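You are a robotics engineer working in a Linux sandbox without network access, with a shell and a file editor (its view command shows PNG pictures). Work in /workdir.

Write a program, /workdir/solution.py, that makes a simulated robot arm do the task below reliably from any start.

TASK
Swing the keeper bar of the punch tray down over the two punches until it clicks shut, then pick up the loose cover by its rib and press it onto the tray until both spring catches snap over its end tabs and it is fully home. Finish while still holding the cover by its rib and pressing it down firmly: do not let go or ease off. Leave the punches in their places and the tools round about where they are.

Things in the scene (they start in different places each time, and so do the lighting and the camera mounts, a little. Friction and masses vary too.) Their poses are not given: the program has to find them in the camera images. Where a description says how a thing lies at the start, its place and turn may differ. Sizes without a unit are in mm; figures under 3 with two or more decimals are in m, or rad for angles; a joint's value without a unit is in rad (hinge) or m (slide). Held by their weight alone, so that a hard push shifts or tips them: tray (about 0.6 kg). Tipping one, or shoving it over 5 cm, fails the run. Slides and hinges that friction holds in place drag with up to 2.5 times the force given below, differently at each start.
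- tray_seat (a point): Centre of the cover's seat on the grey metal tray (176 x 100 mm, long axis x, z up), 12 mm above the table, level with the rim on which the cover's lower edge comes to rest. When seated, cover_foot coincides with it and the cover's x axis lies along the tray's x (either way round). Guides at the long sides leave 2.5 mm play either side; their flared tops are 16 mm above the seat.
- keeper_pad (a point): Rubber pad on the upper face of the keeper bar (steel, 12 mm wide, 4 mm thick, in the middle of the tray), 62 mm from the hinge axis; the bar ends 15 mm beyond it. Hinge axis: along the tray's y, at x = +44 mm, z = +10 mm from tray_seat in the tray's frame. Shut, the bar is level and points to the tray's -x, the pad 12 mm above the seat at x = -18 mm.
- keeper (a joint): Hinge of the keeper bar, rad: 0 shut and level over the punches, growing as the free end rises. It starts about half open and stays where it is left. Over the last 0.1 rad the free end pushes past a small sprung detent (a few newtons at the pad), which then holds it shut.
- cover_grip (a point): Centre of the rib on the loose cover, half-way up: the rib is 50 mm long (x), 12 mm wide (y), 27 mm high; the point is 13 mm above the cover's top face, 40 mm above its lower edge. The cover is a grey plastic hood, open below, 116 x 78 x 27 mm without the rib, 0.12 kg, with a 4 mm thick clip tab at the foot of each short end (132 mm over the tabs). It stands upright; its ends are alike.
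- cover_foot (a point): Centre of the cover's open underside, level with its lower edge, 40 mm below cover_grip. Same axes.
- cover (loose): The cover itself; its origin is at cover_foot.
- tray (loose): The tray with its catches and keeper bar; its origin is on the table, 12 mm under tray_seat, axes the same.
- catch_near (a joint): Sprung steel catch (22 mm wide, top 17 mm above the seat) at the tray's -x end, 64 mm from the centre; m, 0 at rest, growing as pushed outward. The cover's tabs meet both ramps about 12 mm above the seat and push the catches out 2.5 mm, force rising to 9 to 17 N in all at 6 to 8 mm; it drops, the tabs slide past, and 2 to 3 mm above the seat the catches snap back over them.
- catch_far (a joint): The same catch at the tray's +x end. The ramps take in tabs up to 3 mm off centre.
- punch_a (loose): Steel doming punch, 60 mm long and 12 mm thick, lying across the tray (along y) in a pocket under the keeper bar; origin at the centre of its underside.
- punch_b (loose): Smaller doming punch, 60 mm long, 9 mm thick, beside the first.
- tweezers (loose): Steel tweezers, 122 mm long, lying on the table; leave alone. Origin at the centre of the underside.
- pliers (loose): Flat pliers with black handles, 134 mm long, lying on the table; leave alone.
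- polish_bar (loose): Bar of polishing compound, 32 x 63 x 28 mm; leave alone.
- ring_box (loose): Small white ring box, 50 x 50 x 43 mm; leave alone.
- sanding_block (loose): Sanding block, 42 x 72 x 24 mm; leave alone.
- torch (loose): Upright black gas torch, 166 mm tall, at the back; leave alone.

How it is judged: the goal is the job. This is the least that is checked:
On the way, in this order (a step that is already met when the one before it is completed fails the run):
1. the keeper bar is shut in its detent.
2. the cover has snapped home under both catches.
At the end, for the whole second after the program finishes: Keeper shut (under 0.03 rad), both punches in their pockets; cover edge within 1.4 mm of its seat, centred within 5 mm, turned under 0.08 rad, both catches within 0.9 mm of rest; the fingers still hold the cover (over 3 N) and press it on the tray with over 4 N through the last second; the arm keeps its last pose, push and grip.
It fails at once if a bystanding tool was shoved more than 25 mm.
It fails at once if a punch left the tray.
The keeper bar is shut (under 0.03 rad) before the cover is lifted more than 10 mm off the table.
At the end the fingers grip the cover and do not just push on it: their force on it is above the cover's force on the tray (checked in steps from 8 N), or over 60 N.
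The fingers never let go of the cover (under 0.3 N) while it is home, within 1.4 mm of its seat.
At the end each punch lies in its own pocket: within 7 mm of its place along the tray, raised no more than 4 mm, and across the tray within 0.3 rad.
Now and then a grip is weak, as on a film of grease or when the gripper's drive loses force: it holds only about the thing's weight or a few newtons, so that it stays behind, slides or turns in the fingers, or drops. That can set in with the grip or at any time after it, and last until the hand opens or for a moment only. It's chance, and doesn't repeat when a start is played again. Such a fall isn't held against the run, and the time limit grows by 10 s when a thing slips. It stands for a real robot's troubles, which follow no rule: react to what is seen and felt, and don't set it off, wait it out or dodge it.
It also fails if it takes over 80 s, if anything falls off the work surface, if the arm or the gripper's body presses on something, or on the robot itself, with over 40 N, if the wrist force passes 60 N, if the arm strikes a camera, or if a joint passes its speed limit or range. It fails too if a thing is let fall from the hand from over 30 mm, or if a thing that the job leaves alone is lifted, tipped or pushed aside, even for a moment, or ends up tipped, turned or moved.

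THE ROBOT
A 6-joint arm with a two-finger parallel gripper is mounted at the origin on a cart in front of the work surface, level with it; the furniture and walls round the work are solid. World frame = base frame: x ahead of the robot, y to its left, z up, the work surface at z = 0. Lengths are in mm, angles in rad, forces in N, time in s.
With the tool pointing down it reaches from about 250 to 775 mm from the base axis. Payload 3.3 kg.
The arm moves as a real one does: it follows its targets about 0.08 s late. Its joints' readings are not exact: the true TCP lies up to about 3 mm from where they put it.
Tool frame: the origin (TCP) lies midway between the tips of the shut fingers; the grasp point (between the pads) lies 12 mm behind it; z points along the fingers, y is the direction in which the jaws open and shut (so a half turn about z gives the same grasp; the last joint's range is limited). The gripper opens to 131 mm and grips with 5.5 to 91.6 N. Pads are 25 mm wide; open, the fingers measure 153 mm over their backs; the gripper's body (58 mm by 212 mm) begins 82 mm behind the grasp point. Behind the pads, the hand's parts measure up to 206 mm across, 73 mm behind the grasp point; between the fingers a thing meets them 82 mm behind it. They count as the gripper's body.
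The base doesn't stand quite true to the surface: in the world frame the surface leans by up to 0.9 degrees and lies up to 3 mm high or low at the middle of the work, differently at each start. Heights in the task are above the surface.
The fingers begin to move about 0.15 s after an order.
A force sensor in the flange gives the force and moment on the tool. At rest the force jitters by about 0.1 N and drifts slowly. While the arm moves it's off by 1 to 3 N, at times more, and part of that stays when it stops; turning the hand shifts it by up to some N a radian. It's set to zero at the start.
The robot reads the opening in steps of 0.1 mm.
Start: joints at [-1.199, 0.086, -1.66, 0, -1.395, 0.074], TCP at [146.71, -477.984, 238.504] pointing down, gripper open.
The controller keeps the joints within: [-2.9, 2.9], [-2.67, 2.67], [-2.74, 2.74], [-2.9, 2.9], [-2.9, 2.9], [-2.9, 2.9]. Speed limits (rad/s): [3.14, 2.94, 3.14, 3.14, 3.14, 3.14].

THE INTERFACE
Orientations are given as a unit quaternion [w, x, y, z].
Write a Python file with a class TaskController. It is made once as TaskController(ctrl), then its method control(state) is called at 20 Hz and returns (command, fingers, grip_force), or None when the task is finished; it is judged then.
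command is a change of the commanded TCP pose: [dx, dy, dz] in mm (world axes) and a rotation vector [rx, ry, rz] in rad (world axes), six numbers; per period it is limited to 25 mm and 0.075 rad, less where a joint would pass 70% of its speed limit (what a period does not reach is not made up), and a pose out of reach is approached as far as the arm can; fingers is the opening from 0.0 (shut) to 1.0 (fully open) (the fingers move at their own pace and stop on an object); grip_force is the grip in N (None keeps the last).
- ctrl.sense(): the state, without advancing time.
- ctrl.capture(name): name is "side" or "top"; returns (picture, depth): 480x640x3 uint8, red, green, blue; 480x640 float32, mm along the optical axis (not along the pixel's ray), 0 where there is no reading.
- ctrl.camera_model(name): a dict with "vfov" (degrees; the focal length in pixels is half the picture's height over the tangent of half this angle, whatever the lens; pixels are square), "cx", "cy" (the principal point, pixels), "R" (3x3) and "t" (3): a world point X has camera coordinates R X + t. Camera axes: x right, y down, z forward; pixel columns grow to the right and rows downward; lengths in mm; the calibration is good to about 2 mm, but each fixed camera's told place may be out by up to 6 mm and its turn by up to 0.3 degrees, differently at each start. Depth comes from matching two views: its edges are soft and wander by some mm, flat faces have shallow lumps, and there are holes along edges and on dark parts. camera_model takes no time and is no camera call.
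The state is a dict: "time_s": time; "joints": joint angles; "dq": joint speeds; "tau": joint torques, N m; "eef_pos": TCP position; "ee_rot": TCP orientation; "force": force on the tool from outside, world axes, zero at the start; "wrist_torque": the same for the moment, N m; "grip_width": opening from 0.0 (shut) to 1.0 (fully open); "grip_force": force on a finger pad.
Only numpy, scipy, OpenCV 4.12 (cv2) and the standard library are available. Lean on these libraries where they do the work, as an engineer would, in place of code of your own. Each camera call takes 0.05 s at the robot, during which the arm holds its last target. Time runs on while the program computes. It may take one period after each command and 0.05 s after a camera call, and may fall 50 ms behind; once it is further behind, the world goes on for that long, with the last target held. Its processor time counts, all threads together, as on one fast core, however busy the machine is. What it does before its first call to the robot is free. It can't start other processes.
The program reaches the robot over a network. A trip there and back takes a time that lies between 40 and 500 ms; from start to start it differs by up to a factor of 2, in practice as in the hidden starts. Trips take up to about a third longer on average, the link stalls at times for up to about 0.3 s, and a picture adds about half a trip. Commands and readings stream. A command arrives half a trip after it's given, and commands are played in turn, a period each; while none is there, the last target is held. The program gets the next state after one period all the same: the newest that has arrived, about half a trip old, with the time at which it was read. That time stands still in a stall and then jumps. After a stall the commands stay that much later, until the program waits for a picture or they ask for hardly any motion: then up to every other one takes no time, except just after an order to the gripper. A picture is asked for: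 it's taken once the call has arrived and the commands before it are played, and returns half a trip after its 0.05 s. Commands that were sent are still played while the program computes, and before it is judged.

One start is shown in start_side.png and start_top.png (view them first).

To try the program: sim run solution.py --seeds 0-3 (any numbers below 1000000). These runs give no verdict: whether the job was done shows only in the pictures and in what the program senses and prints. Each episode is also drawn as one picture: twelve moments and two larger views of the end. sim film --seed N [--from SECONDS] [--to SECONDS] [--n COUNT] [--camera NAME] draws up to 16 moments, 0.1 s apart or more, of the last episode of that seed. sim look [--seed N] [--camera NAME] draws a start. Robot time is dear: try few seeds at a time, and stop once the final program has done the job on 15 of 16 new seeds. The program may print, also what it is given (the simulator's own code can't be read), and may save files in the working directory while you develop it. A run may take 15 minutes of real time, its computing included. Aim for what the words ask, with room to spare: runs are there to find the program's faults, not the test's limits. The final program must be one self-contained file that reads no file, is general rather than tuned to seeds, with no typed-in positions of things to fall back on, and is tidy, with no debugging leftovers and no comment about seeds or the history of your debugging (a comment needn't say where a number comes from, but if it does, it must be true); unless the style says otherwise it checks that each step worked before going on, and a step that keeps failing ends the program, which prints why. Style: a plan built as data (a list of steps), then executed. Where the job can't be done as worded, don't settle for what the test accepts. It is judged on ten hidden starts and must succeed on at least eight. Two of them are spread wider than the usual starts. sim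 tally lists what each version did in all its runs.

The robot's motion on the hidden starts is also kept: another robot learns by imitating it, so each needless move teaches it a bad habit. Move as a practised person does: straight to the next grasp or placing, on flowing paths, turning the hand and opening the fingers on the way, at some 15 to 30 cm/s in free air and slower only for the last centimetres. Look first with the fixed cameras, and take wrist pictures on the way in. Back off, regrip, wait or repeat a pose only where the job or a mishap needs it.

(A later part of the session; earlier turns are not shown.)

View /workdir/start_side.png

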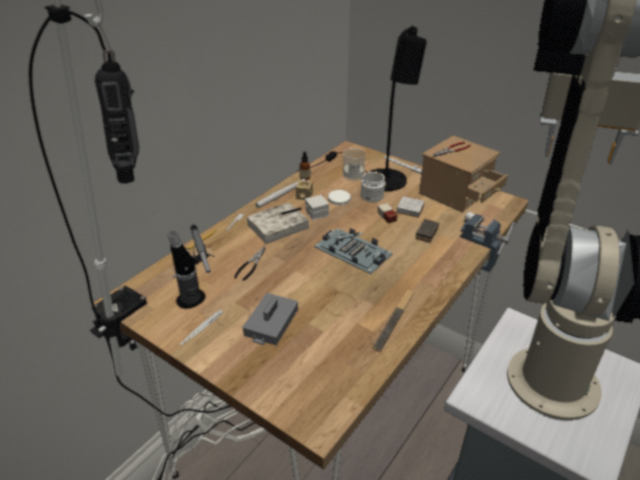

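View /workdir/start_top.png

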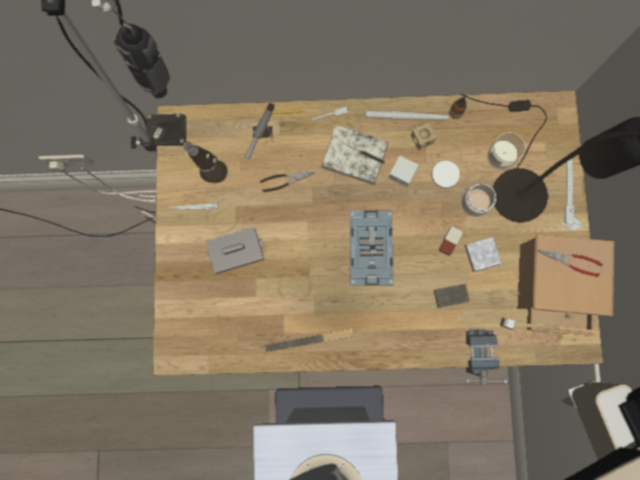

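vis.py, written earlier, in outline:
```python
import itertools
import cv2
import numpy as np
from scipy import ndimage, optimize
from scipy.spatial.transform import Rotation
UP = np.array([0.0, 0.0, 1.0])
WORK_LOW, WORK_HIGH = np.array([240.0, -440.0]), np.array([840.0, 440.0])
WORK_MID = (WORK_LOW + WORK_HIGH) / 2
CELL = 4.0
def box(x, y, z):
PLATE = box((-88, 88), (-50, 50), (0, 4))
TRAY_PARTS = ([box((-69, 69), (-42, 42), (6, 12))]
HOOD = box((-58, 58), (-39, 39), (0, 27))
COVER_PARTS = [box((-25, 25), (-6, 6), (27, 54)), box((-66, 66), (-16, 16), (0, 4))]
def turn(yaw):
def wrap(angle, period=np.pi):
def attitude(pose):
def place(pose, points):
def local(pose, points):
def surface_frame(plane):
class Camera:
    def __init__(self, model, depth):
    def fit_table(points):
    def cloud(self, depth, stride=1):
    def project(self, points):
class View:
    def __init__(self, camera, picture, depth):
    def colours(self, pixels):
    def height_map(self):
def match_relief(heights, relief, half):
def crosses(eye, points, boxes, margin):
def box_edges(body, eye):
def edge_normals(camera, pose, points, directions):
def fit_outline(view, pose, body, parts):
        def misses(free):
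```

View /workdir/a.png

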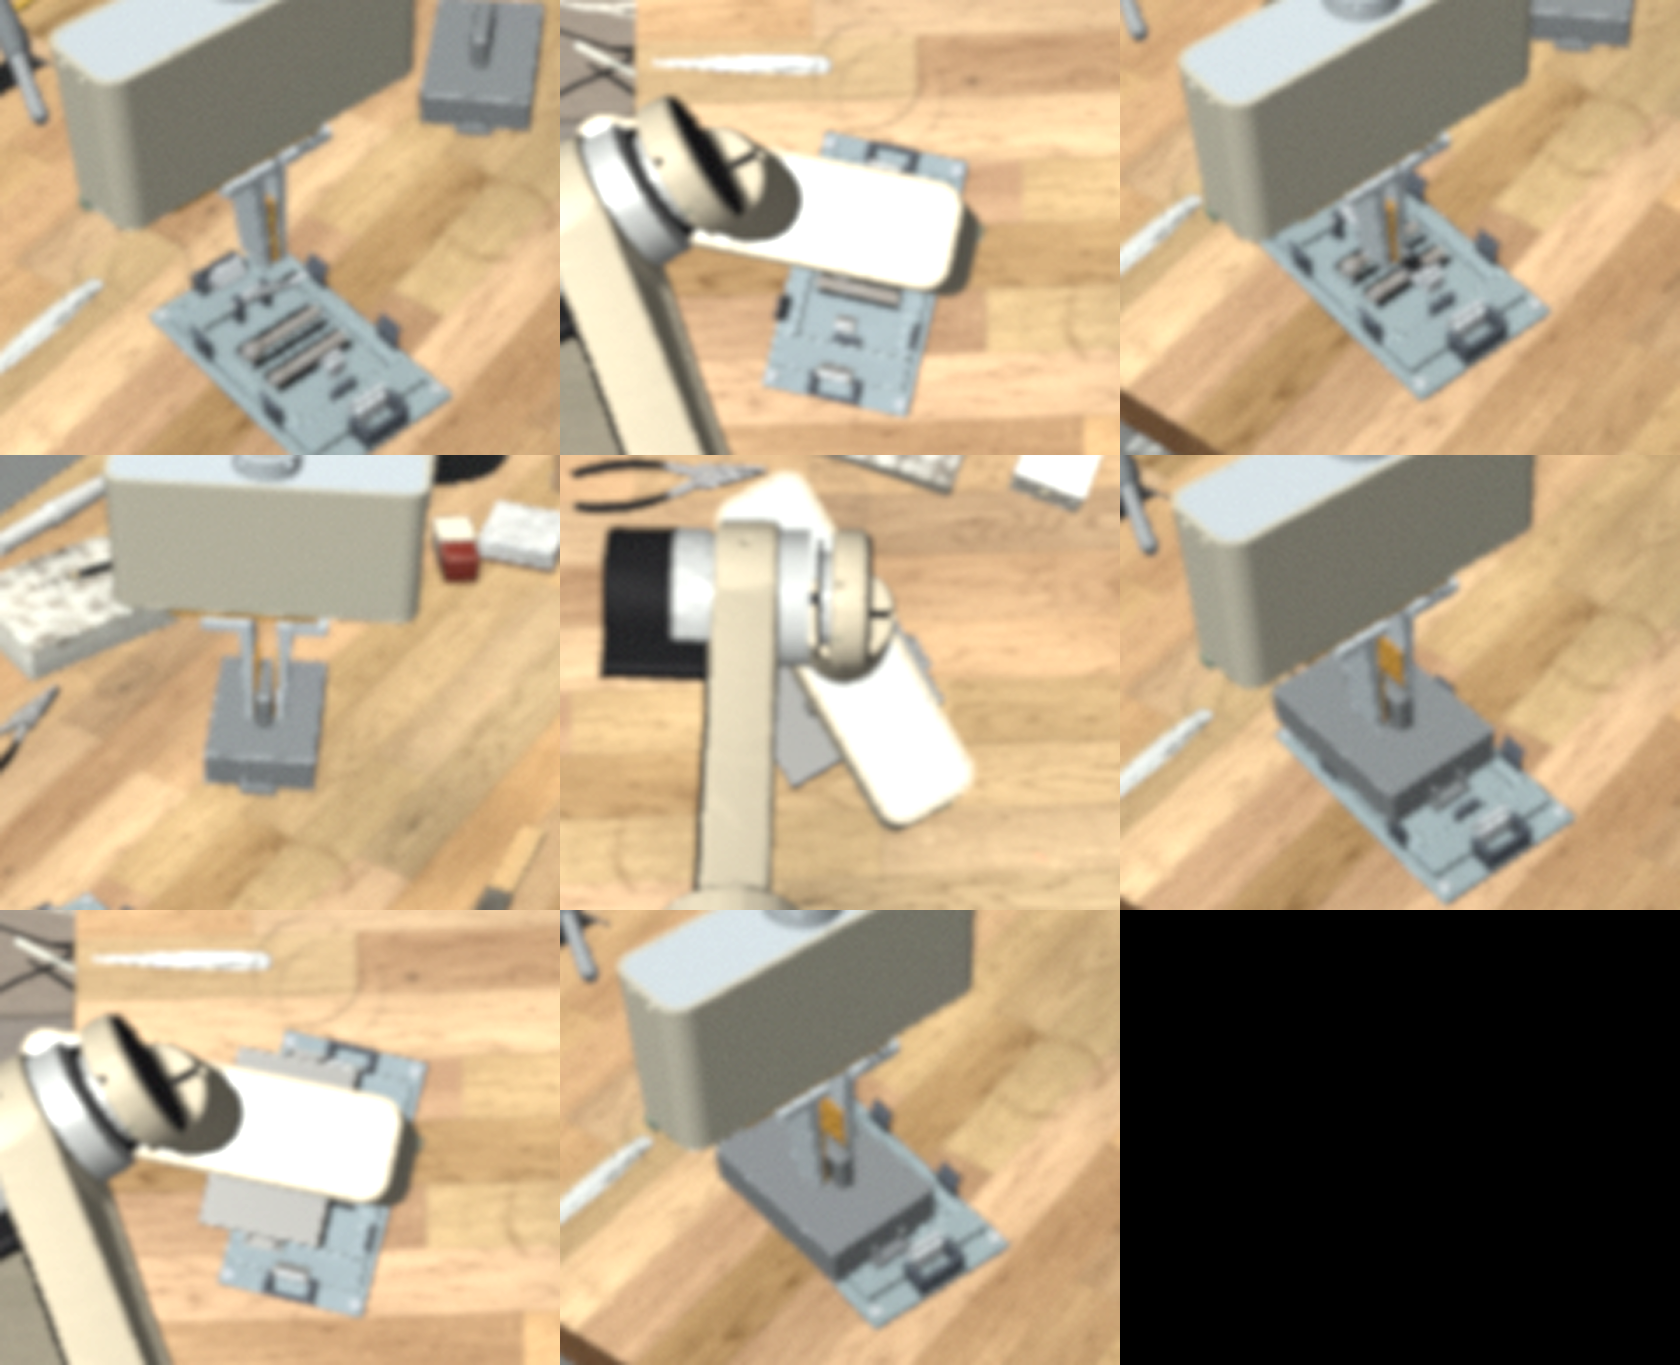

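```bash
cd /workdir; cat >> vis.py <<'E'


def hand_boxes(lift):
    return [box((-17, 17), (-24, 24), (-2, 100)), box((-33, 33), (-110, 110), (80, 400))]


def fit_held(views, offsets, guess, hand, spread):
    """Six-axis pose of the cover in the hand."""
    pose = guess.copy()
    models = []
    for view, offset in zip(views, offsets):
        eye = local(pose + offset, view.camera.eye)
        points, directions, outline = box_edges(HOOD, eye)
        keep = ~crosses(eye, points, COVER_PARTS, 1.0)
        keep &= ~crosses(local(hand + offset, view.camera.eye), local(hand + offset, place(pose + offset, points)), hand_boxes(0), 4)
        if eye[2] > 5 * np.hypot(*eye[:2]) or True:
            pass
        models.append((points[keep], directions[keep]))
    for reach in (4, 2.5, 1.5):
        targets = []
        for view, offset, (points, directions) in zip(views, offsets, models):
            pixels, normals = edge_normals(view.camera, pose + offset, points, directions)
            steps = np.arange(-reach - 2, reach + 2.01, 0.1)
            profile = view.colours(pixels[:, None] + steps[:, None] * normals[:, None])
            slope = np.linalg.norm(ndimage.gaussian_filter1d(profile, 5, axis=1, order=1), axis=2)[:, 20:-20]
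            targets.append((pixels + steps[20:-20][slope.argmax(1), None] * normals, normals))
        tops = []
        for view, offset in zip(views, offsets):
            p = local(pose + offset, view.points)
            tops.append(view.points[(abs(p[:, 0]) < 52) & (abs(p[:, 1]) < 33) & (abs(p[:, 2] - 27) < 10) & ((abs(p[:, 0]) > 32) | (abs(p[:, 1]) > 24))])

        def misses(pose):
            return np.concatenate([np.sum((v.camera.project(place(pose + o, m[0])) - t[0]) * t[1], 1)
                                   for v, o, m, t in zip(views, offsets, models, targets)])
        pose = optimize.least_squares(lambda q: np.r_[misses(q), 0.3*(q - guess) / spread], pose, loss="cauchy", f_scale=0.3, x_scale=(1, 1, 1, .02, .02, .02)).x
    return pose, misses(pose), models, [np.median(local(pose + o, t)[:, 2]) - 27 if len(t) else None for t, o in zip(tops, offsets)]
E
cat > t4.py <<'E'
from vis import *
import pickle,sys
np.set_printoptions(precision=3,suppress=True,linewidth=200)
log,pics,(T,C,Rw,ow)=pickle.load(open(sys.argv[1],'rb'))
cam={n:Camera(m,x[1]) for _,n,x,m,_ in pics[:2]}; off={n:T[i]-np.mean(T,0) for i,n in enumerate(('top','side'))}
tiles=[]
print('tray',np.mean(T,0),'cover',np.mean(C,0))
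for idx in ([7],[8],[7,8],[9],[5]):
    V=[View(cam[pics[i][1]],*pics[i][2]) for i in idx]; O=[off[pics[i][1]] for i in idx]
    st=pics[idx[0]][4]; R=Rw.T@Rotation.from_quat(st['ee_rot'],scalar_first=True).as_matrix()@np.diag([1,-1,-1])
    hand=np.r_[Rw.T@(st['eef_pos']-ow),Rotation.from_matrix(R).as_euler('xyz')]
    g=hand-[0,0,27,0,0,0]
    pose,miss,models,dz=fit_held(V,O,g,hand,np.array([10,10,10,.1,.1,.1]))
    print(idx,'hand',hand,'cover',pose,np.mean(abs(miss)<.5),dz)
    for v,o,m in zip(V,O,models):
        print('  tray',fit_outline(v,np.mean(T,0)+o,PLATE,TRAY_PARTS)[0]-o)
        px=v.camera.project(place(pose+o,m[0])); c=(px.mean(0)-[50,40]).astype(int); S=6
        t=cv2.resize(np.clip(v.picture[c[1]:c[1]+80,c[0]:c[0]+100,::-1]**(1/2.2)*380,0,255).astype('u1'),None,fx=S,fy=S,interpolation=cv2.INTER_CUBIC)
        for p,e in zip(px,miss): cv2.circle(t,tuple(((p-c+.5)*S-.5).round().astype(int)),1,(0,255,0) if abs(e)<.5 else (0,0,255),-1)
        miss=miss[len(px):]; tiles.append(t)
cv2.imwrite('a.png',np.vstack([np.hstack(tiles[i:i+3]) for i in (0,3)]))
E
python3 t4.py data/e8.pkl
```

View /workdir/a.png

```text
tray [500.133 235.265   0.      0.      0.     -0.244] cover [555.77  -55.059   0.      0.      0.     -1.092]
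[7] hand [500.789 235.211  68.946   0.001  -0.002  -0.244] cover [480.566 254.347  51.787  -0.002   0.081  -0.288] 0.625 [np.float64(-6.75542611029654)]
  tray [497.396 223.239   0.      0.      0.     -0.265]
[8] hand [500.768 235.312  68.957   0.001  -0.002  -0.244] cover [515.575 257.582 -11.315   0.182  -0.015  -0.212] 0.8653846153846154 [None]
  tray [497.683 224.081   0.      0.      0.     -0.256]
[7, 8] hand [500.789 235.211  68.946   0.001  -0.002  -0.244] cover [497.231 244.193  41.432  -0.015  -0.011  -0.233] 0.6036585365853658 [np.float64(0.37351823237348825), np.float64(0.8007980630287861)]
  tray [497.396 223.239   0.      0.      0.     -0.265]
  tray [497.683 224.081   0.      0.      0.     -0.256]
[9] hand [501.185 235.53   42.573   0.001  -0.003  -0.244] cover [479.816 272.899  68.342  -0.085  -0.043  -0.215] 0.8090909090909091 [np.float64(-4.762807889367242)]
  tray [501.492 224.57    0.      0.      0.     -0.265]
[5] hand [555.377 -55.379  27.709  -0.001  -0.     -1.093] cover [549.838 -27.91   22.647   0.063  -0.004  -1.074] 0.9133333333333333 [np.float64(3.5864442859613384)]
  tray [497.415 223.473   0.      0.      0.     -0.264]
```

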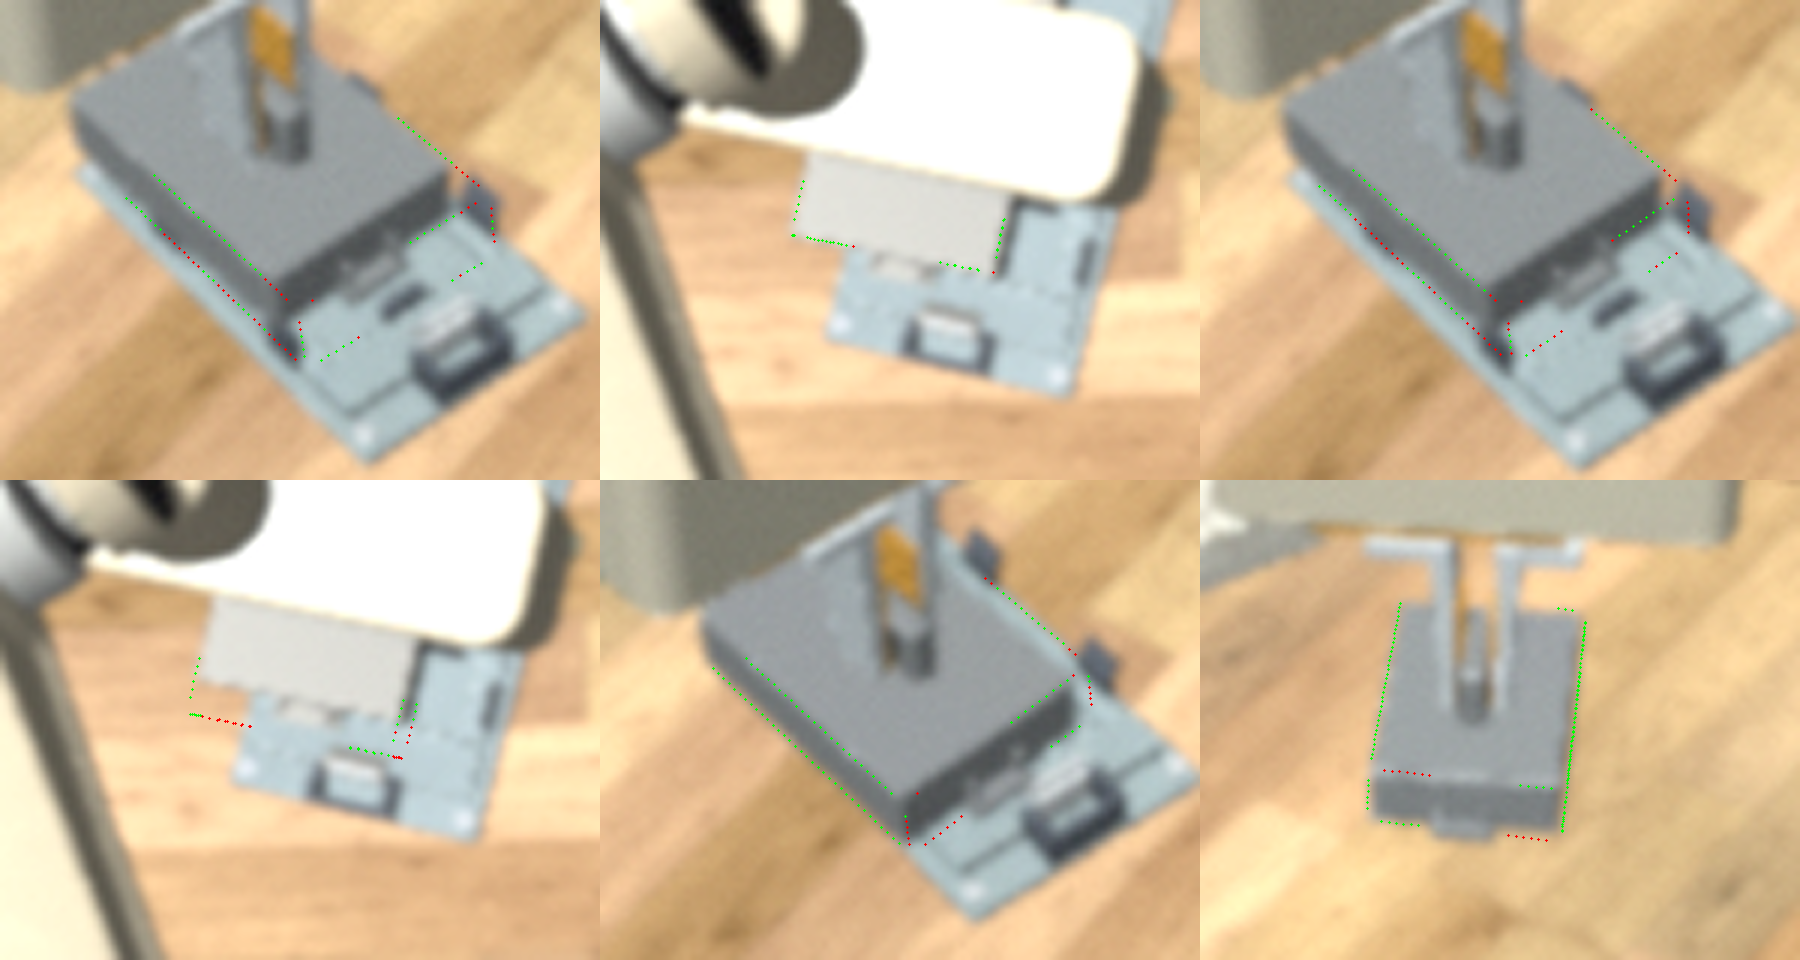

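```bash
cd /workdir; cat > t5.py <<'E'
from vis import *
import pickle,sys
np.set_printoptions(precision=2,suppress=True,linewidth=200)
log,pics,(T,C,Rw,ow)=pickle.load(open(sys.argv[1],'rb'))
cam={n:Camera(m,x[1]) for _,n,x,m,_ in pics[:2]}
print([c.plane for c in cam.values()],ow)
tiles=[]
for i in (2,3,4,5,6,7,8):
    tag,n,(im,dep),m,st=pics[i]
    R=Rw.T@Rotation.from_quat(st['ee_rot'],scalar_first=True).as_matrix()@np.diag([1,-1,-1])
    hand=np.r_[Rw.T@(st['eef_pos']-ow),Rotation.from_matrix(R).as_euler('xyz')]
    p=local(hand,cam[n].cloud(dep)); p=p[(abs(p[:,0])<70)&(abs(p[:,1])<150)&(p[:,2]>10)&(p[:,2]<260)]
    if n=='side':
        a=p[(abs(p[:,1])<80)&(p[:,2]>110)&(p[:,2]<160)]; b=p[(abs(p[:,0])<15)&(p[:,1]>60)&(p[:,2]>110)&(p[:,2]<160)]
        print(i,n,'face x',np.median(a[:,0]),'end y',np.median(b[:,1]) if len(b) else None)
    a=p[(abs(p[:,0])<20)&(abs(p[:,1])>50)&(abs(p[:,1])<90)&(p[:,2]>150)]; print('   top',np.median(a[:,2]))
    c=cam[n]; px=c.project(place(hand,[[x,y,z] for x in(-29,29) for y in (-106,106) for z in (94,185)]+[[x,0,0] for x in (-12.5,12.5)]))
    o=(px[-1]-[80,110]).astype(int);S=4
    t=cv2.resize(im[o[1]:o[1]+140,o[0]:o[0]+150,::-1],None,fx=S,fy=S,interpolation=cv2.INTER_CUBIC)
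    q=((px-o+.5)*S-.5).round().astype(int)
    for a,b in itertools.combinations(range(8),2):
        if bin(a^b).count('1')==1: cv2.line(t,q[a],q[b],(0,255,0),1)
    cv2.line(t,q[8],q[9],(0,0,255),1); tiles.append(t)
cv2.imwrite('a.png',np.vstack([np.hstack(tiles[i:i+3]) for i in (0,3)]))
E
python3 t5.py data/e8.pkl
```

View /workdir/a.png

```text
[array([0.01, 0.01, 2.67]), array([ 0.01,  0.01, -3.22])] [ 0.01  0.02 -3.56]
2 side face x -22.877186358986798 end y 114.31117307823996
   top 203.45640442735223
   top 204.16553364219226
4 side face x -23.073759250135925 end y 114.93924864116022
   top 204.17701203248583
5 side face x -31.187065653499687 end y 117.22114725771507
   top 203.82287602496123
   top 203.74106549398167
7 side face x -23.022354366614376 end y 115.37948407167755
   top 204.3185326672683
   top 204.5625927139693
```

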